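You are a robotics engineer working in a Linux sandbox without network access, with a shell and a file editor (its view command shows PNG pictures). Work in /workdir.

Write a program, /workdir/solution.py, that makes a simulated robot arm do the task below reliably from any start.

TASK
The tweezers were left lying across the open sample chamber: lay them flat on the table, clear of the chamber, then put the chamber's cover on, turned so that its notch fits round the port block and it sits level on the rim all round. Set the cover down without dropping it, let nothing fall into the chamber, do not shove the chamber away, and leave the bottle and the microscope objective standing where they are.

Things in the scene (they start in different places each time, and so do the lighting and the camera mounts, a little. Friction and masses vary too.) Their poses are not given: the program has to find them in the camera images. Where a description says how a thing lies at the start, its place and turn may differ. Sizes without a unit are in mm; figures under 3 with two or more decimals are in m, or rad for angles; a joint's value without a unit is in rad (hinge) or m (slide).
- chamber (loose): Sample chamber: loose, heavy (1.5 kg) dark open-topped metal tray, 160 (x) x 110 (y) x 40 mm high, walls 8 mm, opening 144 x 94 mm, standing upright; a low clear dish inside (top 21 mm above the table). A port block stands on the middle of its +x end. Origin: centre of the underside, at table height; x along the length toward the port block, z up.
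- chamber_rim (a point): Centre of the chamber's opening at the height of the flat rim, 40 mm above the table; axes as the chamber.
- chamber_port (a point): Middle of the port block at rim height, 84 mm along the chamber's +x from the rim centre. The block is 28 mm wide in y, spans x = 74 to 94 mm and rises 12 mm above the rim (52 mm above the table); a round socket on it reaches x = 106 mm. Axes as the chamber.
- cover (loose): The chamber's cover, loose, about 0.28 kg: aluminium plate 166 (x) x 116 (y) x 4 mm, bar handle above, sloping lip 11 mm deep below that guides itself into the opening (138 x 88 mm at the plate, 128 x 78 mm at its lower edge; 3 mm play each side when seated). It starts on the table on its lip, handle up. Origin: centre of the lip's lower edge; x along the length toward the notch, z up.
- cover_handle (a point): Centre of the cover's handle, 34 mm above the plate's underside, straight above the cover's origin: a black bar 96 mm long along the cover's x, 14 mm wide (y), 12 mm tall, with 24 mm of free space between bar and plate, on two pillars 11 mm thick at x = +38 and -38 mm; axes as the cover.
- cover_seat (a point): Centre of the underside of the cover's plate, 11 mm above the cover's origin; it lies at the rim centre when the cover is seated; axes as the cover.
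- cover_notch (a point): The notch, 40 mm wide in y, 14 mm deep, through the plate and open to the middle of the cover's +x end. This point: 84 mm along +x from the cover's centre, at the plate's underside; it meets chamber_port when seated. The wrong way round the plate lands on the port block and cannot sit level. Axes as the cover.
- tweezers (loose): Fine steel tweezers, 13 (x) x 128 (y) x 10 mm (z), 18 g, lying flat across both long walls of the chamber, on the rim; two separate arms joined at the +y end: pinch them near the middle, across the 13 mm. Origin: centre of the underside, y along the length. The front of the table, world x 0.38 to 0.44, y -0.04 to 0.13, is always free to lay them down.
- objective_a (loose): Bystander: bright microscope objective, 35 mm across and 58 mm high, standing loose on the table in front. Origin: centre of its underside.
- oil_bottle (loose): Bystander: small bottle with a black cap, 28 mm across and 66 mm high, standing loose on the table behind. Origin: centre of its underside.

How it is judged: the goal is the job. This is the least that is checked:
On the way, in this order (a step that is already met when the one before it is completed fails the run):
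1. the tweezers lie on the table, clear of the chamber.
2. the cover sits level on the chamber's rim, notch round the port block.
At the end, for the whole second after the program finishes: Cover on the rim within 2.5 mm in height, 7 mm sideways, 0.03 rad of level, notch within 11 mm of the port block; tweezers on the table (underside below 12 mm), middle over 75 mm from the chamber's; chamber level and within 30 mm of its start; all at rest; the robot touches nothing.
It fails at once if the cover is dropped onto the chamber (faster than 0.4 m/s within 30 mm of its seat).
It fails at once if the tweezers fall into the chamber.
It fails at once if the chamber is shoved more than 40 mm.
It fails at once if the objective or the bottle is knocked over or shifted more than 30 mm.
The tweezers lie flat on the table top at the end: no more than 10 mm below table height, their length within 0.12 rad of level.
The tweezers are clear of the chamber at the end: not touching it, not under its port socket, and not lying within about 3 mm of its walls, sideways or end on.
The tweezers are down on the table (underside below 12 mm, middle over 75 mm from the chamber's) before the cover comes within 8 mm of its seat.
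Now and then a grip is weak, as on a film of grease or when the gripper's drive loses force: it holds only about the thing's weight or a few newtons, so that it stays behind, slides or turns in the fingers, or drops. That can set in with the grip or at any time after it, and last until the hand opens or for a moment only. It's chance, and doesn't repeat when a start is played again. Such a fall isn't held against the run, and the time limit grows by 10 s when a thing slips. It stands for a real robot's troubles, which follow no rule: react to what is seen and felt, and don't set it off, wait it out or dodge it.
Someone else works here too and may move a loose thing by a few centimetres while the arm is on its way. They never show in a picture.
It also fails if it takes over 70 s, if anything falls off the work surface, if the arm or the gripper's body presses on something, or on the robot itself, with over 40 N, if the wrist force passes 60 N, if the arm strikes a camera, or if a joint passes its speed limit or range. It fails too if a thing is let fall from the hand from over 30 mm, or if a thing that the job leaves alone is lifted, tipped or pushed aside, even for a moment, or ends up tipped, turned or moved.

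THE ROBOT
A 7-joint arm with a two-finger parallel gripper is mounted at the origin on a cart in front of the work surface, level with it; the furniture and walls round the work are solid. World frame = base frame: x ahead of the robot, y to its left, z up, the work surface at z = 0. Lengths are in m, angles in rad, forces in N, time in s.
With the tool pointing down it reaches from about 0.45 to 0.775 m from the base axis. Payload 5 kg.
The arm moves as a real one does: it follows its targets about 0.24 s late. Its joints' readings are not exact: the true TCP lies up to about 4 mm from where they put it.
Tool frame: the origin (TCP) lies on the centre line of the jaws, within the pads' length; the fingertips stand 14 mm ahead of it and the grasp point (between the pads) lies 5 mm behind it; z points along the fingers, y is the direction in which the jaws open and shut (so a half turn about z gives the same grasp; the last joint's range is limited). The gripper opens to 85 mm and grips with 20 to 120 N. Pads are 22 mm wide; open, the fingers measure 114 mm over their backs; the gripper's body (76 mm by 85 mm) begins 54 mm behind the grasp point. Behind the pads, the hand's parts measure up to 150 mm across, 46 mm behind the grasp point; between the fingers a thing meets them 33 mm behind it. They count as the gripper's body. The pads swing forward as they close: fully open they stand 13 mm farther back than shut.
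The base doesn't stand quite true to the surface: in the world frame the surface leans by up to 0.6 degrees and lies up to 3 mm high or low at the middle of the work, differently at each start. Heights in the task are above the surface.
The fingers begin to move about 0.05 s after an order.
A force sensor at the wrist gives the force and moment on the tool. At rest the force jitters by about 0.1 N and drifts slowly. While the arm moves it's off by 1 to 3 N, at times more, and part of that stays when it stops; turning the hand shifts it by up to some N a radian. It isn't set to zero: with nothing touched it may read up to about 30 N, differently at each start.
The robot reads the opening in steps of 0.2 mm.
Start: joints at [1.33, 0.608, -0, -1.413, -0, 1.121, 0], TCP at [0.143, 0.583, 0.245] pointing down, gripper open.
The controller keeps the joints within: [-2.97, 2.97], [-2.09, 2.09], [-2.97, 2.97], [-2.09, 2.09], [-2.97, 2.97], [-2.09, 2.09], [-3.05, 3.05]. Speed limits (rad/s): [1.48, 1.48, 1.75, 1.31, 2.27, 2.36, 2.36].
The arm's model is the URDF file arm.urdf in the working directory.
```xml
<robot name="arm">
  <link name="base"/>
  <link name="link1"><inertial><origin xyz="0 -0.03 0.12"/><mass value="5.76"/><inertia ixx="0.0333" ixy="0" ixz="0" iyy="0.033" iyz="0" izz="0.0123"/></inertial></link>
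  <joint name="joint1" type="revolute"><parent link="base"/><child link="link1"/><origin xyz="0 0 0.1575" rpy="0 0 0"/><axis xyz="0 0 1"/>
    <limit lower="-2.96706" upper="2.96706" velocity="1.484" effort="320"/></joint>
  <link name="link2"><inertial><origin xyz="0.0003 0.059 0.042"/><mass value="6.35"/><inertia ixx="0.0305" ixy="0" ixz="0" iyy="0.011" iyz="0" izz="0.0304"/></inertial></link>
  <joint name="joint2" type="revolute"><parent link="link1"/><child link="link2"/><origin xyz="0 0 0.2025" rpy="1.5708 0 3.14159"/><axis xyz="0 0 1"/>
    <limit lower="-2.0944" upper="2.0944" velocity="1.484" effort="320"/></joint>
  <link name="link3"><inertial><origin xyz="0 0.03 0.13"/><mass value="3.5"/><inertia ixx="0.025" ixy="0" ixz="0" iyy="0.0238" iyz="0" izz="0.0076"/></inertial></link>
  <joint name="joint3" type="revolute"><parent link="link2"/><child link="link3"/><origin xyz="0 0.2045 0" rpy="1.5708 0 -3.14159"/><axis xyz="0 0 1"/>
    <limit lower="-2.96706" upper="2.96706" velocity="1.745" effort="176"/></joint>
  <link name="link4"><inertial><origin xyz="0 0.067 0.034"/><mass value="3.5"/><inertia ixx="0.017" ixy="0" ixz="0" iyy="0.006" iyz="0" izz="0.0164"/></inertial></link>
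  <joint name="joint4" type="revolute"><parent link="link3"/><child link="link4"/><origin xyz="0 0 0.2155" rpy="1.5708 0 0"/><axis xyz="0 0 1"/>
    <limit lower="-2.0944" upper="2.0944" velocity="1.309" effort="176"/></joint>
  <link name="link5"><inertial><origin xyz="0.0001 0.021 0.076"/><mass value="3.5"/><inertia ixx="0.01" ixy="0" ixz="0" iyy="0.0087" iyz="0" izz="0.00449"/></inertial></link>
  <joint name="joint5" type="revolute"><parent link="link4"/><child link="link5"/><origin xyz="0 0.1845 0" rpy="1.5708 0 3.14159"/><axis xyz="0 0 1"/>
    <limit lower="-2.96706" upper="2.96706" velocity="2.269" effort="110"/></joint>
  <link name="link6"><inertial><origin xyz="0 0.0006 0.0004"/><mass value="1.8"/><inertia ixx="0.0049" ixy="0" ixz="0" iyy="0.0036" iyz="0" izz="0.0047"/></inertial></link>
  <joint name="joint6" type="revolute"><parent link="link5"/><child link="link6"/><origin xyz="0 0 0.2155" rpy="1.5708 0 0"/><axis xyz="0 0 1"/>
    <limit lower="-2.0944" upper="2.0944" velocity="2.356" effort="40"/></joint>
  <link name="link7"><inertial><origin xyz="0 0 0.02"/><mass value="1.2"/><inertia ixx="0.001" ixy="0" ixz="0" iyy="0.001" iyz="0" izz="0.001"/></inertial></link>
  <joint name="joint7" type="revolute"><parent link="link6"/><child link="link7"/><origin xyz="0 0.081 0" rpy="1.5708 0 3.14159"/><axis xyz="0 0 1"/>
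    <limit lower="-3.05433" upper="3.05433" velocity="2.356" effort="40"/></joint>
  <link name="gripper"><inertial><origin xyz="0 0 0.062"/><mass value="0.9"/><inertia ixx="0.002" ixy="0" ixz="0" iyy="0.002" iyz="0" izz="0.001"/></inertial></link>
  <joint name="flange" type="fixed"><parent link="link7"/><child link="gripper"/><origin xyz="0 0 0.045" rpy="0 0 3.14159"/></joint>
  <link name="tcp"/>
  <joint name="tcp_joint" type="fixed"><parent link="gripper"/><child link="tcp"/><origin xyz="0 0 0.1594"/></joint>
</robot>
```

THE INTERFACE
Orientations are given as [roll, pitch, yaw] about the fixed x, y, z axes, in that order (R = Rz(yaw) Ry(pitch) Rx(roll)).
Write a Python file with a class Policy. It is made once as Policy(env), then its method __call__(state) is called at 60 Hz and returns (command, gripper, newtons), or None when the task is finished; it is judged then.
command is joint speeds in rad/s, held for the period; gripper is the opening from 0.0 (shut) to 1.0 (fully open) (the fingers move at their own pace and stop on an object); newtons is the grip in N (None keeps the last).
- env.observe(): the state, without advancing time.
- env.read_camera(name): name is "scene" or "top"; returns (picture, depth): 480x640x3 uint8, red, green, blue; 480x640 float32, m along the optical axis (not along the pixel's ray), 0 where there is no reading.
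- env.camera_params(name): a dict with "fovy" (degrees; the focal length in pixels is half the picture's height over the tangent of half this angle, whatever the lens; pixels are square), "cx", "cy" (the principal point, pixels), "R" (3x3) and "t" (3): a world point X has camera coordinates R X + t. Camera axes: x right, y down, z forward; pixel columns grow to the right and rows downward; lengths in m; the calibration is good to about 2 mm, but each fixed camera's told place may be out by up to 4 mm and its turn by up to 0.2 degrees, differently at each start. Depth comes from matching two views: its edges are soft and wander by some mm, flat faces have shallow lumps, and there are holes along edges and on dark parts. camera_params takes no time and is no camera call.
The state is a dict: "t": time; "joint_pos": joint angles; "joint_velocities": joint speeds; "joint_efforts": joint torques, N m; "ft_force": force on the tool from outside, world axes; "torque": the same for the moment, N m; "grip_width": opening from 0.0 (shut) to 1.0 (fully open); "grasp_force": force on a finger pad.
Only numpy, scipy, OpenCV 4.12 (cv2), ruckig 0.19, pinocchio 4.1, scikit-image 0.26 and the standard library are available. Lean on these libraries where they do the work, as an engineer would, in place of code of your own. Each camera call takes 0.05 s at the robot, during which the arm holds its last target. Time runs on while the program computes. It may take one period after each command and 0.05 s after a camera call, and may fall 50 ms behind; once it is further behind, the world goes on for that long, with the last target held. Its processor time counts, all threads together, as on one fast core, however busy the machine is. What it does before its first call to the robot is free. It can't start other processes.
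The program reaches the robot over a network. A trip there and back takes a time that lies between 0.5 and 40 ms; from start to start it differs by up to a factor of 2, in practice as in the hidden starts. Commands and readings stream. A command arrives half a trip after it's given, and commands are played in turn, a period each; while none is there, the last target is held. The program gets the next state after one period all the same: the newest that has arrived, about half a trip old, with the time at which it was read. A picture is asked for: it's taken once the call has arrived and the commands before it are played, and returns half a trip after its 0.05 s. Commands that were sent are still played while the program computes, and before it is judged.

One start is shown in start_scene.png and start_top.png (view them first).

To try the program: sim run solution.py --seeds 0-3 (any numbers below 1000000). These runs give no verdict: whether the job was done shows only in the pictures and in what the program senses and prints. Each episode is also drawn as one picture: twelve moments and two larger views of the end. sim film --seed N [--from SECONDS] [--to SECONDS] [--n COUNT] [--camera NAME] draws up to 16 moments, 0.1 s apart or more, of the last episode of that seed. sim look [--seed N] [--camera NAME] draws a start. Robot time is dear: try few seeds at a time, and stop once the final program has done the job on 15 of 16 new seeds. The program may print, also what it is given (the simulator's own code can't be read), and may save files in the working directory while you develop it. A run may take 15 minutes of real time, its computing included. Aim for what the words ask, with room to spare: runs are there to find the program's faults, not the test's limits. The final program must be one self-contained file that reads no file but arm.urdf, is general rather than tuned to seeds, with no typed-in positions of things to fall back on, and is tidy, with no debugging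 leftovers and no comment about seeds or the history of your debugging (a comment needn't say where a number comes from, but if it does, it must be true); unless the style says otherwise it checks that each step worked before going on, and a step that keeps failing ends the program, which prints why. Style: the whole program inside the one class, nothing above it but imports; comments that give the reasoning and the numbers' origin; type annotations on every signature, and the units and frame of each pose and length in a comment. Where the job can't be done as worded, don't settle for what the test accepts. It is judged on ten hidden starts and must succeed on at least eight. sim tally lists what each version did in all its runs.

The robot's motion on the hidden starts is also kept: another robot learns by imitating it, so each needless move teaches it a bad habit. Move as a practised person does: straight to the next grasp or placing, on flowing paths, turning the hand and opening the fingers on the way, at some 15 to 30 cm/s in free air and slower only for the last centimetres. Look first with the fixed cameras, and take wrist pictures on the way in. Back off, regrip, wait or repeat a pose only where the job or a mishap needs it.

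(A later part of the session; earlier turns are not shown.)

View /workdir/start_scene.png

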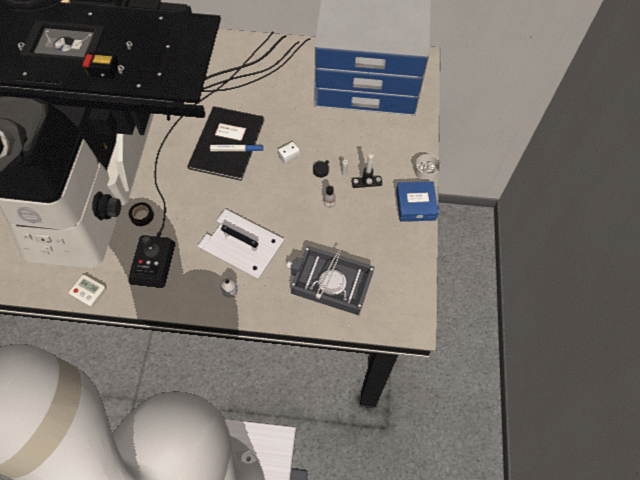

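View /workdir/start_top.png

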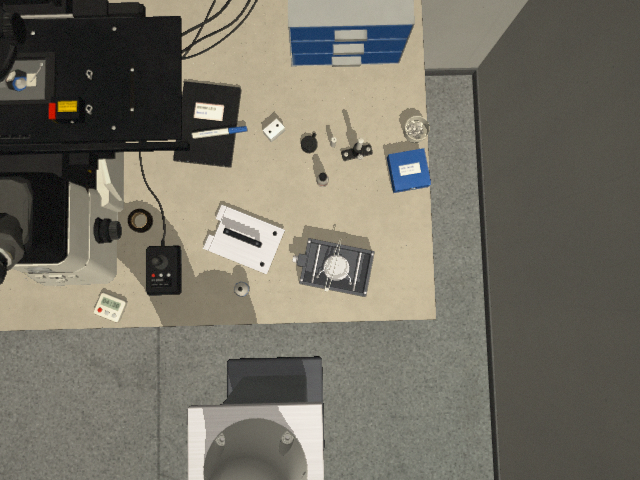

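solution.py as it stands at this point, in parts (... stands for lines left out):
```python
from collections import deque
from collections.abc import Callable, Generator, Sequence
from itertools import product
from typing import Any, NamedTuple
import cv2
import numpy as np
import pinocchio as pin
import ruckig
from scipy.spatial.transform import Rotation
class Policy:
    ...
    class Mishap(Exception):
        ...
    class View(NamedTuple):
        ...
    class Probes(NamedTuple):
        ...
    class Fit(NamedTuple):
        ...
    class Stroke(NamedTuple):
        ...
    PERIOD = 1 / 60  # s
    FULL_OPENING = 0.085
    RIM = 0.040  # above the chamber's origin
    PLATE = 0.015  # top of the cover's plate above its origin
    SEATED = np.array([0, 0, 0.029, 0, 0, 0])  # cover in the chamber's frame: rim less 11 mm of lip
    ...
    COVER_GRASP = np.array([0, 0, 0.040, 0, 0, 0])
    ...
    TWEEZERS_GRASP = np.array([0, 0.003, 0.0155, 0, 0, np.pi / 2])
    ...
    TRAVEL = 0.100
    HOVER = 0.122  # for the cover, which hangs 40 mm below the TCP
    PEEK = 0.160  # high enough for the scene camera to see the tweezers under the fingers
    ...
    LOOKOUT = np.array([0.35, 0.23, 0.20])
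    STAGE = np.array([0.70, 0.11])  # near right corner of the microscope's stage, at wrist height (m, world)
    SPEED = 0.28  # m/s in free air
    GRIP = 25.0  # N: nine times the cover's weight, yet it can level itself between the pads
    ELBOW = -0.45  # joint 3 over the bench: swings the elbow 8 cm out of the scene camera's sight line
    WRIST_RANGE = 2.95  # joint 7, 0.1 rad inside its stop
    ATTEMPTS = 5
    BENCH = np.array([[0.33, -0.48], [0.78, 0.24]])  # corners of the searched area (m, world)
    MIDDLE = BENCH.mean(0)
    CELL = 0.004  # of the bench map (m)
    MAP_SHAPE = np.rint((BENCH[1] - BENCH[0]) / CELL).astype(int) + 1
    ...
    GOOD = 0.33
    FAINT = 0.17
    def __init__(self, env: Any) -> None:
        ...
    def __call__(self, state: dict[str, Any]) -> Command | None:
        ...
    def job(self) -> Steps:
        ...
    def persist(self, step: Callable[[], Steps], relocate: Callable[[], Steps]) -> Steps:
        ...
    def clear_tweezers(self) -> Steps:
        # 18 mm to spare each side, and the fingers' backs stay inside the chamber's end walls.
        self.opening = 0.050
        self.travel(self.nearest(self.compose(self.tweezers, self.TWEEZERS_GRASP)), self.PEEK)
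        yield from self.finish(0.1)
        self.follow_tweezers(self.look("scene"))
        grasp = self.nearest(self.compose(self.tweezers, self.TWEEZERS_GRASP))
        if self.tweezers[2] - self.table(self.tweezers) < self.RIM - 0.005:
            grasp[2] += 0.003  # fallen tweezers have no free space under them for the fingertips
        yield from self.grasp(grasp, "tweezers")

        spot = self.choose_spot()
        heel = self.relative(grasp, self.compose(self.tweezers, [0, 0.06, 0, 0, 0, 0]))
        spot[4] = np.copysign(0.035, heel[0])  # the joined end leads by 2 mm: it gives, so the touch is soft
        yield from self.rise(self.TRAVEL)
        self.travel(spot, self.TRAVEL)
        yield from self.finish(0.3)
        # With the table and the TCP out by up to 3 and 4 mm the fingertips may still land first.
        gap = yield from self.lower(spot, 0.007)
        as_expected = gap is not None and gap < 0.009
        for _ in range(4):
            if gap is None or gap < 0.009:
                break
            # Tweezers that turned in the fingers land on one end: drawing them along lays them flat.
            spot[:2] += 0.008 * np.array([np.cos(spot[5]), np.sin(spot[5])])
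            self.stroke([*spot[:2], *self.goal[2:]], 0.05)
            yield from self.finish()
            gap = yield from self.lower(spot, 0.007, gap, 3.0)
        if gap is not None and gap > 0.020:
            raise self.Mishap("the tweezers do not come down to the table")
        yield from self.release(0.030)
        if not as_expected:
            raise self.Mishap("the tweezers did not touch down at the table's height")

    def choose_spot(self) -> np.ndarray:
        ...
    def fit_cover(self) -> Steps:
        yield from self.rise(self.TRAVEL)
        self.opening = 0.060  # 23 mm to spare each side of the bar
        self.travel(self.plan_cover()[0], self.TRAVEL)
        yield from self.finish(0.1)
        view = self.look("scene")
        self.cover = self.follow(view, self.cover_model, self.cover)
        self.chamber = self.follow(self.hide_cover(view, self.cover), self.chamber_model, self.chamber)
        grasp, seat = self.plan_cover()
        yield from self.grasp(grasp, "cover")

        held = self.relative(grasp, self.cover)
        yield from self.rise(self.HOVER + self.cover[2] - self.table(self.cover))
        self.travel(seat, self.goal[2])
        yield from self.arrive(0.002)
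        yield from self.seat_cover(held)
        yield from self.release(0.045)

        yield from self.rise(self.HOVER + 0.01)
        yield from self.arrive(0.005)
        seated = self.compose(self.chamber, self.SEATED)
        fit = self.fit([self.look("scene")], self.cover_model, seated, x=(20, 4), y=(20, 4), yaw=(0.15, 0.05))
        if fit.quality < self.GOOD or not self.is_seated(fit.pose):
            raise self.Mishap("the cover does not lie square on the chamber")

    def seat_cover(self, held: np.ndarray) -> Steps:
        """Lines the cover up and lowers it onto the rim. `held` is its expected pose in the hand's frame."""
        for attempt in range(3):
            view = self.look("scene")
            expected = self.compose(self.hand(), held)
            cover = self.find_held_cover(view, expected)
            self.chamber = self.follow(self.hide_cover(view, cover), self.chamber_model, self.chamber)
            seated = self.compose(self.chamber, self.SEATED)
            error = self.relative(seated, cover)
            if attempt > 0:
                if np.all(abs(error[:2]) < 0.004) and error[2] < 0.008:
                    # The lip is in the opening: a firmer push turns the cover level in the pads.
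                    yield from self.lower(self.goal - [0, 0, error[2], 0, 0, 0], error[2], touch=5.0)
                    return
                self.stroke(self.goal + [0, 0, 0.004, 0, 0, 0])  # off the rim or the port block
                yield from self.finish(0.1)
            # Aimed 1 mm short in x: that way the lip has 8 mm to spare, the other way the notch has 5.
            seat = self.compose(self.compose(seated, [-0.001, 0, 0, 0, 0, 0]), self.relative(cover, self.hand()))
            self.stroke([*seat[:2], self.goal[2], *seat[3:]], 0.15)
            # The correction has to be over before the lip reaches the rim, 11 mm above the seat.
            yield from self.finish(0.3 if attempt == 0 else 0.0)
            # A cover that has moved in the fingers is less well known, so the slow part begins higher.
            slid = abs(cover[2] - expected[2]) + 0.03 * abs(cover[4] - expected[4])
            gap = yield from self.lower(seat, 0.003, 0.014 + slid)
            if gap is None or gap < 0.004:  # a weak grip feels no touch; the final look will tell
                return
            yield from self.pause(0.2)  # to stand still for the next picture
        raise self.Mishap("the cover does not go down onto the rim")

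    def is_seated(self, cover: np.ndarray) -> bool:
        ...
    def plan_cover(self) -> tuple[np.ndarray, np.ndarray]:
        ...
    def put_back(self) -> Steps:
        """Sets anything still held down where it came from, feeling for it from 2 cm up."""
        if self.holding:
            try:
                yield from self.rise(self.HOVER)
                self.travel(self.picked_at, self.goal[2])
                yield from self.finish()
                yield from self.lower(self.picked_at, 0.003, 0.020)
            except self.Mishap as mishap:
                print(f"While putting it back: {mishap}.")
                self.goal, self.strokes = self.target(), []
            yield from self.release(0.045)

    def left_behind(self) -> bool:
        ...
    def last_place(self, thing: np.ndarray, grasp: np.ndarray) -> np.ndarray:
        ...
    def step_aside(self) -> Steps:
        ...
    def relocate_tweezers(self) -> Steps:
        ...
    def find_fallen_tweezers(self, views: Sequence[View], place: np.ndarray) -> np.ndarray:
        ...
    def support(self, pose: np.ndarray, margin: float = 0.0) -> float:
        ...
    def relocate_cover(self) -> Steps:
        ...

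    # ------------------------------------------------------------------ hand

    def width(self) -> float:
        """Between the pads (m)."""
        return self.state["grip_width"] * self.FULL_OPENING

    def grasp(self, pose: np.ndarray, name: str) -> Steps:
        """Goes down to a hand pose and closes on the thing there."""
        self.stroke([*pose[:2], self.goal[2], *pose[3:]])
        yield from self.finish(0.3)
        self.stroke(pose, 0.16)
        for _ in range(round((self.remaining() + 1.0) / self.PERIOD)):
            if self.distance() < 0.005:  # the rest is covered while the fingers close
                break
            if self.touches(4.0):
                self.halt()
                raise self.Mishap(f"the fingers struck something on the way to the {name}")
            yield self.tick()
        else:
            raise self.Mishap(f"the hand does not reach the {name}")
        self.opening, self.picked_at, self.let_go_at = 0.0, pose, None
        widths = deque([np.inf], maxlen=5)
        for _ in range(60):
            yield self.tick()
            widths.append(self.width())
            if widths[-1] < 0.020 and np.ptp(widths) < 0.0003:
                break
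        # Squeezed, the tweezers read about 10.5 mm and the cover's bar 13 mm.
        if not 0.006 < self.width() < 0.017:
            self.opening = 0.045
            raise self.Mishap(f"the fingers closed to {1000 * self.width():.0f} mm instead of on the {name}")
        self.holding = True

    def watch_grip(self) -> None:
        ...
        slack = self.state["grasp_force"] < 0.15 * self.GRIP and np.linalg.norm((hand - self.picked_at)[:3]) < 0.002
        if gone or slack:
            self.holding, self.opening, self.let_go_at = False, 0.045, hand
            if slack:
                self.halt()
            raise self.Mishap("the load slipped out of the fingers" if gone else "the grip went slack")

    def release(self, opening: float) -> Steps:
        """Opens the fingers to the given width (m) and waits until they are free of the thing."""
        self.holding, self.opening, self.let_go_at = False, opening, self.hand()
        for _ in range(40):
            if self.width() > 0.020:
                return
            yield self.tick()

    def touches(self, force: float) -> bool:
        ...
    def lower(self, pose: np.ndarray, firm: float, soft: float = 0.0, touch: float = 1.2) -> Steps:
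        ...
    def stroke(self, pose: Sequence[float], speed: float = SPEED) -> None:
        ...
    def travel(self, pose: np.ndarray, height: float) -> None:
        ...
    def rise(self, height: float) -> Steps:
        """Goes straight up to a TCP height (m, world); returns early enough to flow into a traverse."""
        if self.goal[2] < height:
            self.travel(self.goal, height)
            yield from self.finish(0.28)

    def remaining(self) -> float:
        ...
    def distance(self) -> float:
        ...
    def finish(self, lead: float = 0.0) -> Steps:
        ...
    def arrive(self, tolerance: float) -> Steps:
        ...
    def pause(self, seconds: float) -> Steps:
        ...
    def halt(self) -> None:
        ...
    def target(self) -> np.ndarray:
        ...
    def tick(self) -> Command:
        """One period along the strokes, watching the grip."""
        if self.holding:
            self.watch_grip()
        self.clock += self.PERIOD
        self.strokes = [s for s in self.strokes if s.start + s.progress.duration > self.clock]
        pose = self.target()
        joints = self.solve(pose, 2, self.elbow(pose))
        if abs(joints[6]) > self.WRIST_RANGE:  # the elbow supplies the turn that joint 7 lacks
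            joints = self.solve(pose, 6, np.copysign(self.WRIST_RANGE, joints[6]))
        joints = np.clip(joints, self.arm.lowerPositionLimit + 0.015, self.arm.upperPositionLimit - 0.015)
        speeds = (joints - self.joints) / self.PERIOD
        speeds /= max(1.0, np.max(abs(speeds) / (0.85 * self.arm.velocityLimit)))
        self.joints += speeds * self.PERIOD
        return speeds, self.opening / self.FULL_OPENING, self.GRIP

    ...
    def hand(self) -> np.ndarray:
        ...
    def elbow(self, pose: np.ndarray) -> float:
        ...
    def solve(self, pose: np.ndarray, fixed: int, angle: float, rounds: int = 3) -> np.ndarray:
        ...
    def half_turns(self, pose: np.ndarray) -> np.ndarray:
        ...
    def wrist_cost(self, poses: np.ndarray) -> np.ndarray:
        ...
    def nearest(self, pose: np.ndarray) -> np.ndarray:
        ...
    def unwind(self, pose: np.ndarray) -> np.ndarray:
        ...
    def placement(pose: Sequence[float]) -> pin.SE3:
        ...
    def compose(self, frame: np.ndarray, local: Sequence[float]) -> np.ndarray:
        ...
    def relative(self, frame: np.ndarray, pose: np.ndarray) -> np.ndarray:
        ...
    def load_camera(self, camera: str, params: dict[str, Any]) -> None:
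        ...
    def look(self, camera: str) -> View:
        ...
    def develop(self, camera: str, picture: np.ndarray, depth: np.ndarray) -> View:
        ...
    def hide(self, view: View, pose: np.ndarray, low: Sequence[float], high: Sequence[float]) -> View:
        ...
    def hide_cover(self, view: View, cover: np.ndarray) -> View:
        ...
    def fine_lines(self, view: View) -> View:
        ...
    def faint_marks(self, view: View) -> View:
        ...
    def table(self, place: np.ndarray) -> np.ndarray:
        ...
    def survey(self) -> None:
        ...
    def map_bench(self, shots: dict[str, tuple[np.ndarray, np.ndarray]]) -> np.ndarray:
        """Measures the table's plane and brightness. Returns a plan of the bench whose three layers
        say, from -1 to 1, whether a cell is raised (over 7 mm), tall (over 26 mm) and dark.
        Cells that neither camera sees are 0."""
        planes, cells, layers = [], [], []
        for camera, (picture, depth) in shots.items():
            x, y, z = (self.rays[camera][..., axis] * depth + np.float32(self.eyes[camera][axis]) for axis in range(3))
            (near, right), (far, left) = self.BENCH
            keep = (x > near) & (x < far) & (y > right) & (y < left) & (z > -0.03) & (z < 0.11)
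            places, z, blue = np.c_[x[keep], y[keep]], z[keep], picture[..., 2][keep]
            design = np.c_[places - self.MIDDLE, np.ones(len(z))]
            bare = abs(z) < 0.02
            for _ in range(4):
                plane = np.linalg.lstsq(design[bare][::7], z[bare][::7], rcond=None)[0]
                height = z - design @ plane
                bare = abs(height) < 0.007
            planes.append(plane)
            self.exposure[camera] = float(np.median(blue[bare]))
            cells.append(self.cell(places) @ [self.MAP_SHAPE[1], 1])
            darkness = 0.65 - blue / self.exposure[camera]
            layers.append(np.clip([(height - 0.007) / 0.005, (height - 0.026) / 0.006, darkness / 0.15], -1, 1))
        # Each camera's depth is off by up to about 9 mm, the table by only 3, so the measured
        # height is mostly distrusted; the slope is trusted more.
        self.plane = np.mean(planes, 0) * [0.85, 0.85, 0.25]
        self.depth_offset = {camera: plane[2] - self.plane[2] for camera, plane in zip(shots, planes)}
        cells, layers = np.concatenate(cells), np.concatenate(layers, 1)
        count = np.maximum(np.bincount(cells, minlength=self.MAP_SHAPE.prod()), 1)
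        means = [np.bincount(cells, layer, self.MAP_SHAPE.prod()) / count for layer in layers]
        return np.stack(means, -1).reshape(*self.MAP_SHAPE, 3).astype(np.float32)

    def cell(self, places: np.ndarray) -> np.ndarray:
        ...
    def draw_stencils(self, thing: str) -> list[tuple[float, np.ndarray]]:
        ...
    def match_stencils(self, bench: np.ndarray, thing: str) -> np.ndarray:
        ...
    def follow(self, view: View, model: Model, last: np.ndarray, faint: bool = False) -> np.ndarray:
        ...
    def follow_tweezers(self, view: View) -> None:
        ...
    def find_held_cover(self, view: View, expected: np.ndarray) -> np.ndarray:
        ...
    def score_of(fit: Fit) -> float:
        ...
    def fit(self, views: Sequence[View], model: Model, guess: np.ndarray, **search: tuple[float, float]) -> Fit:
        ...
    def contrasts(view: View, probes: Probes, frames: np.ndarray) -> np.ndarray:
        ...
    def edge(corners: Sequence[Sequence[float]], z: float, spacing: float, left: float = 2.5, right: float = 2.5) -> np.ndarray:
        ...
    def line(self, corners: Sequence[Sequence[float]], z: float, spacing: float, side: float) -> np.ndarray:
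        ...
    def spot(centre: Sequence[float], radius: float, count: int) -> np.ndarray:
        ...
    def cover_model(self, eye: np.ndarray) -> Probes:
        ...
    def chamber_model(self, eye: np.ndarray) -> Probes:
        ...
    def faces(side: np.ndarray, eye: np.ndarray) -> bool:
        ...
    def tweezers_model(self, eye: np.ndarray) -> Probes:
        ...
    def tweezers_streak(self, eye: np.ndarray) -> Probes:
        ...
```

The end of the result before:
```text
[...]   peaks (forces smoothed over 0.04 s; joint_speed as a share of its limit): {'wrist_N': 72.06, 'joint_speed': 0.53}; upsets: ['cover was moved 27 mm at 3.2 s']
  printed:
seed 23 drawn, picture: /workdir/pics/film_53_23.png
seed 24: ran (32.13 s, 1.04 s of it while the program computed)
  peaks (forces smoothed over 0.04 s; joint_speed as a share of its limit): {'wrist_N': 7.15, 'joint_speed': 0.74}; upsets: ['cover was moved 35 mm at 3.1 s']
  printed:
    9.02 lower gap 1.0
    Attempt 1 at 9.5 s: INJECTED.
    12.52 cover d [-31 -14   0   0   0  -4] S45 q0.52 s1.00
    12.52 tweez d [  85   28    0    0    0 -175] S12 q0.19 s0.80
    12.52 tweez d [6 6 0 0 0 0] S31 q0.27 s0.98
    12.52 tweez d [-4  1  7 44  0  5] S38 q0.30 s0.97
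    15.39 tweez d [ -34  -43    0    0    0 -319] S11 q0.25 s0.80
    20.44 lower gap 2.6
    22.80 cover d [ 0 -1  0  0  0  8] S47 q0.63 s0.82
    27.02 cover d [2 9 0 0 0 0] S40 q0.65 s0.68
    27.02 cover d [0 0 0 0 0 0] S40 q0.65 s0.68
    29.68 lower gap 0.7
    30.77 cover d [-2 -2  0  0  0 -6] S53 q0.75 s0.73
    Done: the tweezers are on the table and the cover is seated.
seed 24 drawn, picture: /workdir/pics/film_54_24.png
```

```bash
cd /workdir; python - <<'E'
exec(open('ed.py').read())
between("    def grasp(self","    def release(self",'''    def pick(self, pose: np.ndarray, name: str, height: float) -> Steps:
        """Grasps the thing at a hand pose and starts lifting it to a TCP height (m, world)."""
        yield from self.reach(pose, name)
        self.picked_at = pose
        for _ in range(3):
            yield from self.close(name)
            self.travel(pose, height)
            while self.remaining() > self.OVERLAP and not self.slack():
                yield self.tick()
            if not self.slack():
                return
            print(f"At {self.state['t']:.1f} s the grip on the {name} went slack; gripping again.")
            self.halt()
            yield from self.release(0.030)
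            self.stroke(pose, 0.05)
            yield from self.arrive(0.002)
        raise self.Mishap(f"the grip on the {name} keeps going slack")

    def reach(self, pose: np.ndarray, name: str) -> Steps:
        """Goes down to a hand pose with the fingers open, sideways corrections first."""
        self.travel(pose, self.goal[2])
        yield from self.finish(self.OVERLAP)
        self.stroke(pose, 0.16)
        for _ in range(round((self.remaining() + 1.0) / self.PERIOD)):
            if self.distance() < 0.005:  # the rest is covered while the fingers close
                return
            if self.touches(5.0):
                self.halt()
                raise self.Mishap(f"the fingers struck something on the way to the {name}")
            yield self.tick()
        raise self.Mishap(f"the hand does not reach the {name}")

    def close(self, name: str) -> Steps:
        """Closes the fingers until they stand still, and checks that the thing is between them."""
        self.opening, self.let_go_at = 0.0, None
        widths = deque([1.0], maxlen=5)
        for _ in range(60):
            yield self.tick()
            widths.append(self.width())
            if widths[-1] < 0.020 and np.ptp(widths) < 0.0003:
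                break
        # Squeezed, the tweezers read about 11 mm and the cover's bar 13 mm.
        if not 0.006 < self.width() < 0.017:
            self.opening = 0.045
            raise self.Mishap(f"the fingers closed to {1000 * self.width():.0f} mm instead of on the {name}")
        self.holding = True

    def slack(self) -> bool:
        """Whether the grip has lost its force while the load is still low enough to let go of.
        Higher up a slack grip is kept, as it may yet hold."""
        return self.state["grasp_force"] < 0.15 * self.GRIP and self.hand()[2] - self.picked_at[2] < 0.002

''')
R("""        if self.holding:
            self.watch_grip()
""","""        if self.holding and self.width() < 0.003:
            self.holding, self.opening, self.let_go_at = False, 0.045, self.hand()
            raise self.Mishap("the load slipped out of the fingers")
""")
R('self.grasp(grasp, "tweezers")','self.pick(grasp, "tweezers", self.TRAVEL)')
R("""        yield from self.rise(self.TRAVEL)
        self.travel(spot, self.TRAVEL)
        yield from self.finish(0.3)""","""        self.travel(spot, self.TRAVEL)
        yield from self.finish(self.OVERLAP)""")
between('        yield from self.grasp(grasp, "cover")','        self.travel(seat,','''        yield from self.pick(grasp, "cover", self.HOVER + self.cover[2] - self.table(self.cover))

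''')
R("self.seat_cover(held)","self.seat_cover(self.relative(grasp, self.cover))")
R("self.finish(0.28)","self.finish(self.OVERLAP)")
R("self.finish(0.3 if","self.finish(self.OVERLAP if")
R("    GRIP = 25","    OVERLAP = 0.28  # s by which a stroke begins before the last one ends: rounds a corner by about 2 cm\n    GRIP = 25")
R("""        for _ in range(4):
            if gap is None or""","""        for _ in range(6):
            if gap is None or""")
R("gap > 0.020:","gap > 0.025:")
save()
E
cat solution.py; which black ruff pyflakes; python - <<'E'
import pickle,numpy as np,cv2,pinocchio as pin
m=pin.buildModelFromUrdf('/workdir/arm.urdf');dd=m.createData()
def fk(q): pin.framesForwardKinematics(m,dd,q);return dd.oMf[m.getFrameId('tcp')].translation.copy()
im=np.full((600,1500,3),255,'u1')
for k,f in enumerate(('1336072','1361651')):
    L=pickle.load(open('/workdir/data/r%s.pkl'%f,'rb'))['log'];t=np.array([l[0]['t'] for l in L]);P=np.array([fk(l[0]['joint_pos']) for l in L])
    v=np.linalg.norm(np.diff(P,axis=0),axis=1)/np.maximum(np.diff(t),1e-3)
    for y,c in((v*800,(255,0,0)),(P[1:,2]*800,(0,0,255)),(np.array([l[0]['grip_width']*80 for l in L[1:]]),(0,150,0))):
        cv2.polylines(im,[np.c_[t[1:]*60,290+300*k-y].astype('i4')],False,c)
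im[:,::60]//=2
cv2.imwrite('/workdir/a.png',im)
E
```

View /workdir/a.png

```text
from collections import deque
from collections.abc import Callable, Generator, Sequence
from itertools import product
from typing import Any, NamedTuple

import cv2
import numpy as np
import pinocchio as pin
import ruckig
from scipy.spatial.transform import Rotation


class Policy:
    """Takes the tweezers off the sample chamber, lays them on the table and seats the cover.

    Lengths are in m, angles in rad, forces in N and times in s unless a comment says mm.
    A pose is [x, y, z, roll, pitch, yaw], in the world frame unless a comment names another.
    The pose of a thing is that of its origin. The pose of the hand is that of the TCP with z
    pointing back up the fingers, so a hand that points down has no roll or pitch; its yaw is
    not wrapped, because the last joint cannot go all the way round.

    Depth is too lumpy to place anything by, so it only finds things roughly; their poses come
    from fitting their outlines to the colour pictures. The cameras and the joints can each be
    out by more than the cover's 3 mm of play, so the held cover is lined up with the chamber
    within one picture, where those errors cancel. Heights are finally found by touch.
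    """

    Command = tuple[np.ndarray, float, float]  # joint speeds (rad/s), opening (0 to 1), grip (N)
    Steps = Generator[Command, None, Any]  # a piece of the job, one command per period

    class Mishap(Exception):
        """A step did not work; the message says how that showed."""

    class View(NamedTuple):
        light: np.ndarray  # log brightness, about 0 for the bare table, NaN where something is in the way
        height: np.ndarray  # z by depth (m, world), NaN where there is no reading
        projection: np.ndarray  # 3x4, world (m) to pixels
        eye: np.ndarray  # the camera's place (m, world)

    class Probes(NamedTuple):
        pairs: np.ndarray  # n x 2 points (m, thing's frame); the first of each should be the brighter
        either: int = 0  # so many leading pairs also count, for less, the other way round

    Model = Callable[[np.ndarray], Probes]  # how a thing looks from an eye (m, thing's frame)

    class Fit(NamedTuple):
        pose: np.ndarray  # of the thing (world)
        score: float  # evidence summed over the probes, to compare poses by
        quality: float  # mean contrast of the probes in sight, -1 to 1
        seen: float  # share of the probes in sight

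    class Stroke(NamedTuple):
        start: float  # on the command clock (s)
        progress: ruckig.Trajectory  # from 0 to 1
        shift: np.ndarray  # change of the hand's pose (world)

    # From the task (m).
    PERIOD = 1 / 60  # s
    FULL_OPENING = 0.085
    RIM = 0.040  # above the chamber's origin
    PLATE = 0.015  # top of the cover's plate above its origin
    SEATED = np.array([0, 0, 0.029, 0, 0, 0])  # cover in the chamber's frame: rim less 11 mm of lip
    # Hand in the cover's frame: the grasp point, 5 mm behind the TCP, on the bar 45 mm up.
    COVER_GRASP = np.array([0, 0, 0.040, 0, 0, 0])
    # Hand in the tweezers' frame: jaws across them, a little toward the heavier joined end,
    # fingertips 1.5 mm short of the underside so that the tweezers mostly reach the table first.
    TWEEZERS_GRASP = np.array([0, 0.003, 0.0155, 0, 0, np.pi / 2])

    # TCP heights (m, world) that keep the load 15 mm or more above the 66 mm bottle.
    TRAVEL = 0.100
    HOVER = 0.122  # for the cover, which hangs 40 mm below the TCP
    PEEK = 0.160  # high enough for the scene camera to see the tweezers under the fingers
    # TCP place (m, world) well inside the microscope, which begins near x = 0.44 for y > 0.3.
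    # The way in leads through it, and from it the arm hides little of the bench.
    LOOKOUT = np.array([0.35, 0.23, 0.20])
    STAGE = np.array([0.70, 0.11])  # near right corner of the microscope's stage, at wrist height (m, world)
    SPEED = 0.28  # m/s in free air
    OVERLAP = 0.28  # s by which a stroke begins before the last one ends: rounds a corner by about 2 cm
    GRIP = 25.0  # N: nine times the cover's weight, yet it can level itself between the pads
    ELBOW = -0.45  # joint 3 over the bench: swings the elbow 8 cm out of the scene camera's sight line
    WRIST_RANGE = 2.95  # joint 7, 0.1 rad inside its stop
    ATTEMPTS = 5

    BENCH = np.array([[0.33, -0.48], [0.78, 0.24]])  # corners of the searched area (m, world)
    MIDDLE = BENCH.mean(0)
    CELL = 0.004  # of the bench map (m)
    MAP_SHAPE = np.rint((BENCH[1] - BENCH[0]) / CELL).astype(int) + 1
    # Fit qualities. In practice pictures the chamber and the cover fit with about 0.4 to 0.7,
    # the tweezers, whose arms are thinner than a pixel, with about 0.25 to 0.45.
    GOOD = 0.33
    FAINT = 0.17

    def __init__(self, env: Any) -> None:
        cv2.setNumThreads(1)
        self.env = env
        self.arm = pin.buildModelFromUrdf("arm.urdf")
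        self.arm_data = self.arm.createData()
        self.tcp_frame = self.arm.getFrameId("tcp")
        self.stencils = {thing: self.draw_stencils(thing) for thing in ("chamber", "cover")}
        self.lenses, self.rays, self.eyes = {}, {}, {}  # by camera, see load_camera()
        self.exposure, self.depth_offset = {}, {}  # by camera, see map_bench()
        for camera in ("top", "scene"):
            self.load_camera(camera, env.camera_params(camera))
        self.plane = np.zeros(3)  # the table: slope in x, slope in y, height at MIDDLE (m, world)
        self.chamber = self.cover = self.tweezers = np.zeros(6)  # poses, set by survey()
        self.taken = np.zeros((0, 0), np.uint8)  # bench map, 1 where there is no bare table

        self.state = env.observe()
        self.joints = np.array(self.state["joint_pos"], float)  # the controller's target
        self.goal = np.zeros(6)  # where the hand will be once all strokes are done
        self.goal = self.hand()
        self.strokes: list[Policy.Stroke] = []
        self.clock = 0.0  # counts commands, so the time a picture takes does not skip any path
        self.opening = self.FULL_OPENING  # ordered (m)
        self.holding = False
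        self.picked_at = self.goal  # hand pose at the latest grasp
        self.let_go_at: np.ndarray | None = None  # hand pose where that grasp ended, once it has
        self.felt: deque[tuple[float, float]] = deque(maxlen=15)  # upward force and TCP z, last 0.25 s
        self.script = self.job()

    def __call__(self, state: dict[str, Any]) -> Command | None:
        self.state = state
        self.felt.append((state["ft_force"][2], self.hand()[2]))
        try:
            return next(self.script, None)
        except self.Mishap as mishap:
            print(f"Giving up: {mishap}.")
            return None

    # ------------------------------------------------------------------ the job

    def job(self) -> Steps:
        self.survey()
        yaw = self.nearest(self.compose(self.tweezers, self.TWEEZERS_GRASP))[5]
        self.stroke([*self.LOOKOUT, 0, 0, (self.goal[5] + yaw) / 2])
        yield from self.finish(0.46)  # its braking time, so the next stroke takes over at speed
        yield from self.persist(self.clear_tweezers, self.relocate_tweezers)
        yield from self.persist(self.fit_cover, self.relocate_cover)
        print("Done: the tweezers are on the table and the cover is seated.")

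    def persist(self, step: Callable[[], Steps], relocate: Callable[[], Steps]) -> Steps:
        """Does a step. After a mishap, relocate finds the thing and says if it is in place anyway."""
        self.let_go_at = None
        for attempt in range(1, self.ATTEMPTS + 1):
            try:
                if attempt == 1 or not (yield from relocate()):
                    yield from step()
                return
            except self.Mishap as mishap:
                print(f"Attempt {attempt} at {self.state['t']:.1f} s: {mishap}.")
                self.goal, self.strokes = self.target(), []
                yield from self.put_back()
        raise self.Mishap(f"{step.__name__} failed {self.ATTEMPTS} times")

    def clear_tweezers(self) -> Steps:
        # 18 mm to spare each side, and the fingers' backs stay inside the chamber's end walls.
        self.opening = 0.050
        self.travel(self.nearest(self.compose(self.tweezers, self.TWEEZERS_GRASP)), self.PEEK)
        yield from self.finish(0.1)
        self.follow_tweezers(self.look("scene"))
        grasp = self.nearest(self.compose(self.tweezers, self.TWEEZERS_GRASP))
        if self.tweezers[2] - self.table(self.tweezers) < self.RIM - 0.005:
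            grasp[2] += 0.003  # fallen tweezers have no free space under them for the fingertips
        yield from self.pick(grasp, "tweezers", self.TRAVEL)

        spot = self.choose_spot()
        heel = self.relative(grasp, self.compose(self.tweezers, [0, 0.06, 0, 0, 0, 0]))
        spot[4] = np.copysign(0.035, heel[0])  # the joined end leads by 2 mm: it gives, so the touch is soft
        self.travel(spot, self.TRAVEL)
        yield from self.finish(self.OVERLAP)
        # With the table and the TCP out by up to 3 and 4 mm the fingertips may still land first.
        gap = yield from self.lower(spot, 0.007)
        as_expected = gap is not None and gap < 0.009
        for _ in range(6):
            if gap is None or gap < 0.009:
                break
            # Tweezers that turned in the fingers land on one end: drawing them along lays them flat.
            spot[:2] += 0.008 * np.array([np.cos(spot[5]), np.sin(spot[5])])
            self.stroke([*spot[:2], *self.goal[2:]], 0.05)
            yield from self.finish()
            gap = yield from self.lower(spot, 0.007, gap, 3.0)
        if gap is not None and gap > 0.025:
            raise self.Mishap("the tweezers do not come down to the table")
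        yield from self.release(0.030)
        if not as_expected:
            raise self.Mishap("the tweezers did not touch down at the table's height")

    def choose_spot(self) -> np.ndarray:
        """The hand pose for laying the held tweezers down: on bare table, on the way to the cover.
        The strip said to be free is not relied on, for the chamber or the cover can reach into it."""
        taken = self.taken.copy()
        for thing in (self.chamber, self.cover):  # either may have moved since the survey
            corners = [self.compose(thing, [x, y, 0, 0, 0, 0])[:2] for x, y in product((-0.083, 0.095), (-0.058, 0.058))]
            cv2.fillConvexPoly(taken, cv2.convexHull(self.cell(np.array(corners))[:, ::-1].copy()), 1)
        room = self.CELL * cv2.distanceTransform(1 - taken, cv2.DIST_L2, 5)  # to the nearest thing or edge
        places = self.BENCH[0] + self.CELL * np.argwhere(room > 0.04)[::3]
        reach = np.linalg.norm(places, axis=1)
        beside_stage = np.linalg.norm(np.maximum(self.STAGE - places, 0), axis=1) < 0.13  # about two wrist radii
        places = places[(reach > 0.44) & (reach < 0.70) & ~beside_stage]  # joint 4 meets its stop at 0.41 m
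        if not len(places):
            raise self.Mishap("there is no room on the table for the tweezers")
        turns = np.linspace(-np.pi / 2, np.pi / 2, 13)
        headings = np.c_[np.cos(self.goal[5] + turns), np.sin(self.goal[5] + turns)]
        tweezers = places[:, None, None] + headings[:, None] * np.linspace(-0.064, 0.064, 7)[:, None]
        route = places[:, None] + (self.goal[:2] - places)[:, None] * np.linspace(0, 1, 9)[:, None]
        at_hand, at_tweezers, on_route = (room[tuple(np.moveaxis(self.cell(p), -1, 0))] for p in (places, tweezers, route))
        # The hand needs 75 mm round it, the tweezers 55 mm in case someone shifts a neighbour.
        cramped = np.maximum(0.075 - at_hand, 0)[:, None] + np.maximum(0.055 - at_tweezers.min(-1), 0)
        carry = np.linalg.norm(places - self.goal[:2], axis=1)
        # The stretch over other things counts double: if the tweezers drop, it should be onto the table.
        length = carry * (1 + (on_route == 0).mean(-1)) + np.linalg.norm(places - self.cover[:2], axis=1)
        place, turn = np.unravel_index(np.argmin(20 * cramped + length[:, None] + 0.05 * abs(turns)), cramped.shape)
        height = self.table(places[place]) + self.TWEEZERS_GRASP[2]
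        return self.nearest(np.array([*places[place], height, 0, 0, self.goal[5] + turns[turn]]))

    def fit_cover(self) -> Steps:
        yield from self.rise(self.TRAVEL)
        self.opening = 0.060  # 23 mm to spare each side of the bar
        self.travel(self.plan_cover()[0], self.TRAVEL)
        yield from self.finish(0.1)
        view = self.look("scene")
        self.cover = self.follow(view, self.cover_model, self.cover)
        self.chamber = self.follow(self.hide_cover(view, self.cover), self.chamber_model, self.chamber)
        grasp, seat = self.plan_cover()
        yield from self.pick(grasp, "cover", self.HOVER + self.cover[2] - self.table(self.cover))

        self.travel(seat, self.goal[2])
        yield from self.arrive(0.002)
        yield from self.seat_cover(self.relative(grasp, self.cover))
        yield from self.release(0.045)

        yield from self.rise(self.HOVER + 0.01)
        yield from self.arrive(0.005)
        seated = self.compose(self.chamber, self.SEATED)
        fit = self.fit([self.look("scene")], self.cover_model, seated, x=(20, 4), y=(20, 4), yaw=(0.15, 0.05))
        if fit.quality < self.GOOD or not self.is_seated(fit.pose):
            raise self.Mishap("the cover does not lie square on the chamber")

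    def seat_cover(self, held: np.ndarray) -> Steps:
        """Lines the cover up and lowers it onto the rim. `held` is its expected pose in the hand's frame."""
        for attempt in range(3):
            view = self.look("scene")
            expected = self.compose(self.hand(), held)
            cover = self.find_held_cover(view, expected)
            self.chamber = self.follow(self.hide_cover(view, cover), self.chamber_model, self.chamber)
            seated = self.compose(self.chamber, self.SEATED)
            error = self.relative(seated, cover)
            if attempt > 0:
                if np.all(abs(error[:2]) < 0.004) and error[2] < 0.008:
                    # The lip is in the opening: a firmer push turns the cover level in the pads.
                    yield from self.lower(self.goal - [0, 0, error[2], 0, 0, 0], error[2], touch=5.0)
                    return
                self.stroke(self.goal + [0, 0, 0.004, 0, 0, 0])  # off the rim or the port block
                yield from self.finish(0.1)
            # Aimed 1 mm short in x: that way the lip has 8 mm to spare, the other way the notch has 5.
            seat = self.compose(self.compose(seated, [-0.001, 0, 0, 0, 0, 0]), self.relative(cover, self.hand()))
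            self.stroke([*seat[:2], self.goal[2], *seat[3:]], 0.15)
            # The correction has to be over before the lip reaches the rim, 11 mm above the seat.
            yield from self.finish(self.OVERLAP if attempt == 0 else 0.0)
< truncated lines 260-708 >
...fit(views, self.tweezers_model, guess, x=(50, 2.5), y=(16, 4), yaw=(0.4, 0.05)) for guess in across), key=self.score_of)
        if best.quality < self.FAINT:
            raise self.Mishap("no tweezers are to be seen across the chamber")
        self.tweezers = best.pose

    def map_bench(self, shots: dict[str, tuple[np.ndarray, np.ndarray]]) -> np.ndarray:
        """Measures the table's plane and brightness. Returns a plan of the bench whose three layers
        say, from -1 to 1, whether a cell is raised (over 7 mm), tall (over 26 mm) and dark.
        Cells that neither camera sees are 0."""
        planes, cells, layers = [], [], []
        for camera, (picture, depth) in shots.items():
            x, y, z = (self.rays[camera][..., axis] * depth + np.float32(self.eyes[camera][axis]) for axis in range(3))
            (near, right), (far, left) = self.BENCH
            keep = (x > near) & (x < far) & (y > right) & (y < left) & (z > -0.03) & (z < 0.11)
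            places, z, blue = np.c_[x[keep], y[keep]], z[keep], picture[..., 2][keep]
            design = np.c_[places - self.MIDDLE, np.ones(len(z))]
            bare = abs(z) < 0.02
            for _ in range(4):
                plane = np.linalg.lstsq(design[bare][::7], z[bare][::7], rcond=None)[0]
                height = z - design @ plane
                bare = abs(height) < 0.007
            planes.append(plane)
            self.exposure[camera] = float(np.median(blue[bare]))
            cells.append(self.cell(places) @ [self.MAP_SHAPE[1], 1])
            darkness = 0.65 - blue / self.exposure[camera]
            layers.append(np.clip([(height - 0.007) / 0.005, (height - 0.026) / 0.006, darkness / 0.15], -1, 1))
        # Each camera's depth is off by up to about 9 mm, the table by only 3, so the measured
        # height is mostly distrusted; the slope is trusted more.
        self.plane = np.mean(planes, 0) * [0.85, 0.85, 0.25]
        self.depth_offset = {camera: plane[2] - self.plane[2] for camera, plane in zip(shots, planes)}
        cells, layers = np.concatenate(cells), np.concatenate(layers, 1)
        count = np.maximum(np.bincount(cells, minlength=self.MAP_SHAPE.prod()), 1)
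        means = [np.bincount(cells, layer, self.MAP_SHAPE.prod()) / count for layer in layers]
        return np.stack(means, -1).reshape(*self.MAP_SHAPE, 3).astype(np.float32)

    def cell(self, places: np.ndarray) -> np.ndarray:
        """Row and column on the bench map of places (m, world)."""
        return np.clip(np.rint((places - self.BENCH[0]) / self.CELL), 0, self.MAP_SHAPE - 1).astype(np.int32)

    def draw_stencils(self, thing: str) -> list[tuple[float, np.ndarray]]:
        """How the chamber or the cover looks on the bench map, for yaws over half a turn."""
        columns, rows = np.meshgrid(*[np.arange(-26, 27) * self.CELL] * 2)
        stencils = []
        for yaw in np.arange(20) * np.pi / 20:
            x = abs(rows * np.cos(yaw) + columns * np.sin(yaw))  # m, thing's frame
            y = abs(columns * np.cos(yaw) - rows * np.sin(yaw))
            outside = np.maximum(x - 0.081, y - 0.056)  # both are about 162 by 112 mm
            body, surround = 1.0 * (outside < -0.002), 1.0 * ((outside > 0.006) & (outside < 0.018))
            # Small telling parts are weighted up so that they count beside the large areas.
            if thing == "chamber":
                rim, floor, dish = (outside < 0) & (outside > -0.009), outside < -0.016, np.hypot(x, y) < 0.031
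                layers = [body - surround, 2 * rim - 0.5 * floor - surround, body - 2 * dish - surround]
            else:
                handle = (x < 0.048) & (y < 0.007)
                layers = [body - 2 * surround, 5 * handle - 0.5 * body, 6 * handle - body]
            stencils.append((yaw, np.stack(layers, -1).astype(np.float32)))
        return stencils

    def match_stencils(self, bench: np.ndarray, thing: str) -> np.ndarray:
        """The thing's rough pose, either way round."""
        matches = []
        for yaw, stencil in self.stencils[thing]:
            _, score, _, corner = cv2.minMaxLoc(cv2.matchTemplate(bench, stencil, cv2.TM_CCORR))
            matches.append((score, yaw, corner[1] + len(stencil) // 2, corner[0] + len(stencil) // 2))
        _, yaw, *cell = max(matches)
        place = self.BENCH[0] + np.array(cell) * self.CELL
        return np.array([*place, self.table(place), 0, 0, yaw])

    def follow(self, view: View, model: Model, last: np.ndarray, faint: bool = False) -> np.ndarray:
        """The pose of a thing that someone may have moved by a few cm. The hand hides part of it,
        so the last pose, found with a clear view, stands unless another is plainly better.
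        A faint thing takes more proof: in the hand's shadow, clutter has beaten it by a score of 12."""
        quality, seen, margin = (self.FAINT, 0.6, 15) if faint else (self.GOOD, 0.15, 7)
        here = self.fit([view], model, last, x=(1, 1), y=(1, 1), yaw=(0.01, 0.01))
        there = self.fit([view], model, last, x=(56, 3.5), y=(56, 3.5), yaw=(0.36, 0.06))
        if there.quality > quality and there.seen > seen and there.score > here.score + margin:
            return there.pose
        if here.seen > 0.4 and here.quality < 0.5 * quality:
            raise self.Mishap("something is no longer where it was seen")
        return last

    def follow_tweezers(self, view: View) -> None:
        """Updates the chamber's pose and the tweezers', which ride on it."""
        on_chamber = self.relative(self.chamber, self.tweezers)
        self.chamber = self.follow(view, self.chamber_model, self.chamber)
        if on_chamber[2] > self.PLATE + 0.005:  # anywhere lower they have only just been searched for
            self.tweezers = self.follow(self.fine_lines(view), self.tweezers_model, self.compose(self.chamber, on_chamber), True)

    def find_held_cover(self, view: View, expected: np.ndarray) -> np.ndarray:
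        """The held cover's pose. Between the pads it can slide along the bar, slide down or pitch.
        One camera's colour picture confuses the last two with a sideways shift; depth does not."""
        pose = self.fit([view], self.cover_model, expected, x=(32, 4), y=(16, 4)).pose
        # Points on the plate (m, cover's frame), away from the soft depth edges of its rim and the bar.
        plate = np.array([(x, side * y, 15, 1000) for x in range(-66, 62, 4) for y in range(22, 46, 4) for side in (-1, 1)]) / 1000
        points = plate @ self.placement(pose).homogeneous.T
        pixels = points @ view.projection.T
        columns, rows = np.clip(np.rint(pixels[:, :2] / pixels[:, 2:]), 0, (639, 479)).astype(int).T
        excess = view.height[rows, columns] - points[:, 2]
        seen = (abs(excess) < 0.04) & np.isfinite(view.light[rows, columns])
        if seen.sum() > 60:
            slope, rise = np.polyfit(plate[seen, 0], excess[seen], 1)
            if abs(slope) * np.std(plate[seen, 0]) < 0.0035:  # lumps in the depth can fake 2 mm
                slope, rise = 0.0, np.median(excess[seen])
            pose = pose + [0, 0, rise - np.clip(rise, -0.001, 0.001), 0, -np.arctan(slope), 0]
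        fit = self.fit([view], self.cover_model, pose, x=(24, 4), y=(16, 4))
        if fit.quality < self.GOOD:
            raise self.Mishap("the cover is not to be seen in the hand")
        return fit.pose

    @staticmethod
    def score_of(fit: Fit) -> float:
        return fit.score

    def fit(self, views: Sequence[View], model: Model, guess: np.ndarray, **search: tuple[float, float]) -> Fit:
        """Searches a grid round a pose, then four ever finer ones round the best so far. Each keyword
        frees one axis as (reach, step): x and y along the thing's heading and z in mm, angles in rad."""
        spans = np.array([search.get(axis, (0, 0)) for axis in ("x", "y", "z", "roll", "pitch", "yaw")])
        reach, step = spans.T * [0.001, 0.001, 0.001, 1, 1, 1]
        heading = pin.utils.rotate("z", guess[5])
        probes = [model(self.placement(guess).actInv(view.eye)) for view in views]
        pose = guess
        for _ in range(5):
            axes = [np.arange(-round(r / s), round(r / s) + 1) * s if s else [0.0] for r, s in zip(reach, step)]
            offsets = np.stack(np.meshgrid(*axes), -1).reshape(-1, 6)
            poses = pose + np.c_[offsets[:, :3] @ heading.T, offsets[:, 3:]]
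            frames = np.tile(np.eye(4), (len(poses), 1, 1))
            frames[:, :3, :3], frames[:, :3, 3] = Rotation.from_euler("xyz", poses[:, 3:]).as_matrix(), poses[:, :3]
            scores = np.zeros(len(poses))
            for (view, pairs), first in product(zip(views, probes), range(0, len(poses), 256)):
                # A probe in sight that finds nothing counts against a pose; a hidden one is neutral.
                evidence = self.contrasts(view, pairs, frames[first:first + 256]) - 0.12
                scores[first:first + 256] += cv2.patchNaNs(evidence, 0).sum(1)
            best = np.argmax(scores)
            pose, reach, step = poses[best], step, step / 2
        final = np.concatenate([self.contrasts(view, pairs, frames[[best]])[0] for view, pairs in zip(views, probes)])
        seen = np.isfinite(final)
        return self.Fit(pose, float(scores[best]), float(final[seen].sum() / max(seen.sum(), 1)), float(seen.mean()))

    @staticmethod
    def contrasts(view: View, probes: Probes, frames: np.ndarray) -> np.ndarray:
        """For each 4x4 frame (thing to world) and probe, how much brighter the probe's first point is
        than its second. That is squashed to -1..1, so a few strong edges cannot outvote the rest."""
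        pairs, either = probes
        points = np.c_[np.concatenate([pairs[:, 0], pairs[:, 1]]), np.ones(2 * len(pairs))].T.astype(np.float32)
        u, v, w = (view.projection @ frames).transpose(1, 0, 2).astype(np.float32) @ points
        light = cv2.remap(view.light, u / w, v / w, cv2.INTER_LINEAR, borderValue=np.nan)
        step = light[:, :len(pairs)] - light[:, len(pairs):]
        contrast = step / (abs(step) + 0.2)
        contrast[:, :either] = np.maximum(contrast[:, :either], -0.4 * contrast[:, :either])
        return contrast

    # ------------------------------------------------------------------ how things look
    # Sizes below are in mm in each thing's own frame. Outlines are from the task; the holes, screws,
    # rails, clip posts, dish and the tweezers' arms were measured in rectified practice pictures.

    @staticmethod
    def edge(corners: Sequence[Sequence[float]], z: float, spacing: float, left: float = 2.5, right: float = 2.5) -> np.ndarray:
        """Pairs of points (m) `left` and `right` of a polyline that is brighter to its left."""
        corners, probes = np.array(corners, float), []
        for start, run in zip(corners, np.diff(corners, axis=0)):
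            length = np.linalg.norm(run)
            count = max(1, round(length / spacing))
            points = np.c_[start + np.outer((np.arange(count) + 0.5) / count, run), np.full(count, z)]
            normal = np.array([-run[1], run[0], 0]) / length
            probes.append(np.stack([points + left * normal, points - right * normal], 1))
        return np.concatenate(probes) / 1000

    def line(self, corners: Sequence[Sequence[float]], z: float, spacing: float, side: float) -> np.ndarray:
        """Probes for a thin line that is brighter than what lies `side` away on either hand."""
        return np.concatenate([self.edge(corners, z, spacing, 0, offset) for offset in (side, -side)])

    @staticmethod
    def spot(centre: Sequence[float], radius: float, count: int) -> np.ndarray:
        """Probes for a spot that is brighter than a ring round it."""
        angles = (np.arange(count) + 0.5) * 2 * np.pi / count
        ring = centre + radius * np.c_[np.cos(angles), np.sin(angles), np.zeros(count)]
        return np.stack([np.tile(centre, (count, 1)), ring], 1) / 1000

    def cover_model(self, eye: np.ndarray) -> Probes:
        """Bright notched plate, black bar, two dark holes at the far end from the notch."""
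        plate = [(-83, -58), (83, -58), (83, -20), (69, -20), (69, 20), (83, 20), (83, 58), (-83, 58), (-83, -58)]
        bar = [(-48, -7), (-48, 7), (48, 7), (48, -7), (-48, -7)]
        holes = [self.spot((-63.5, y, 15.5), 8.5, 8)[:, ::-1] for y in (-40, 40)]
        outline = self.edge(plate, 15, 8)  # in the arm's shadow it can be darker than the table beyond
        return self.Probes(np.concatenate([outline, self.edge(bar, 49, 10, 3, 3), *holes]), len(outline))

    def chamber_model(self, eye: np.ndarray) -> Probes:
        """Dark silhouette as seen from the eye, with the bright fittings on and in it."""
        probes = [self.spot((x, y, 40.5), 4.5, 4) for x in (-76, 76) for y in (-46, 46)]  # screws
        probes += [self.line([(x, -42), (x, 42)], 19, 14, 5) for x in (-50, 50)]  # rails
        probes += [self.spot((x, 30.5, 14), 6, 4) for x in (-40, 40)]  # clip posts
        probes.append(self.edge([(31 * np.cos(a), 31 * np.sin(a)) for a in np.linspace(0, 2 * np.pi, 15)], 16, 14, 3, 3))  # dish
        # The port block is darker than the table off the other end, which tells the ends apart.
        probes.append(np.array([[(-110, y, 52), (88, y, 52)] for y in range(-9, 10, 3)]) / 1000)
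        walls = [[(-80, 55), (80, 55)], [(80, 55), (80, 20)], [(80, -20), (80, -55)], [(80, -55), (-80, -55)], [(-80, -55), (-80, 55)]]
        for wall in walls:
            side = self.edge(wall, 40, 7)
            # A wall that faces the eye is as dark as the rim, so the silhouette runs along its foot.
            probes.append(side * [1, 1, 0] if self.faces(side, eye) else side)
        for wall in ([(82, 14), (94, 14)], [(94, 14), (94, -14)], [(94, -14), (82, -14)]):  # port block
            side = self.edge(wall, 52, 4)
            if not self.faces(side, eye):
                probes.append(side)
        return self.Probes(np.concatenate(probes))

    @staticmethod
    def faces(side: np.ndarray, eye: np.ndarray) -> bool:
        """Whether the eye is on the bright side of a straight row of probes."""
        return bool((eye - side[0, 0]) @ (side[0, 0] - side[0, 1]) > 0)

    def tweezers_model(self, eye: np.ndarray) -> Probes:
        """Two bright arms that bow out from the block where they are joined."""
        arms = [self.line([(s * 4, 54), (s * 5.6, 15), (s * 5.2, -12), (s * 2.2, -58)], 8, 5, 4.5) for s in (-1, 1)]
        return self.Probes(np.concatenate([*arms, self.spot((0, 60, 10), 9, 18)]))

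    def tweezers_streak(self, eye: np.ndarray) -> Probes:
        """The tweezers among faint_marks(): one streak with plain ground to either side."""
        flanks = [self.edge([(s * 4, 62), (s * 5, 15), (s * 4.5, -12), (s * 2, -60)], 6, 3, 0, -s * 9) for s in (-1, 1)]
        return self.Probes(np.concatenate(flanks))
/bin/pyflakes
which: no black in (/usr/local/sbin:/usr/local/bin:/usr/sbin:/usr/bin:/sbin:/bin)
which: no ruff in (/usr/local/sbin:/usr/local/bin:/usr/sbin:/usr/bin:/sbin:/bin)
```

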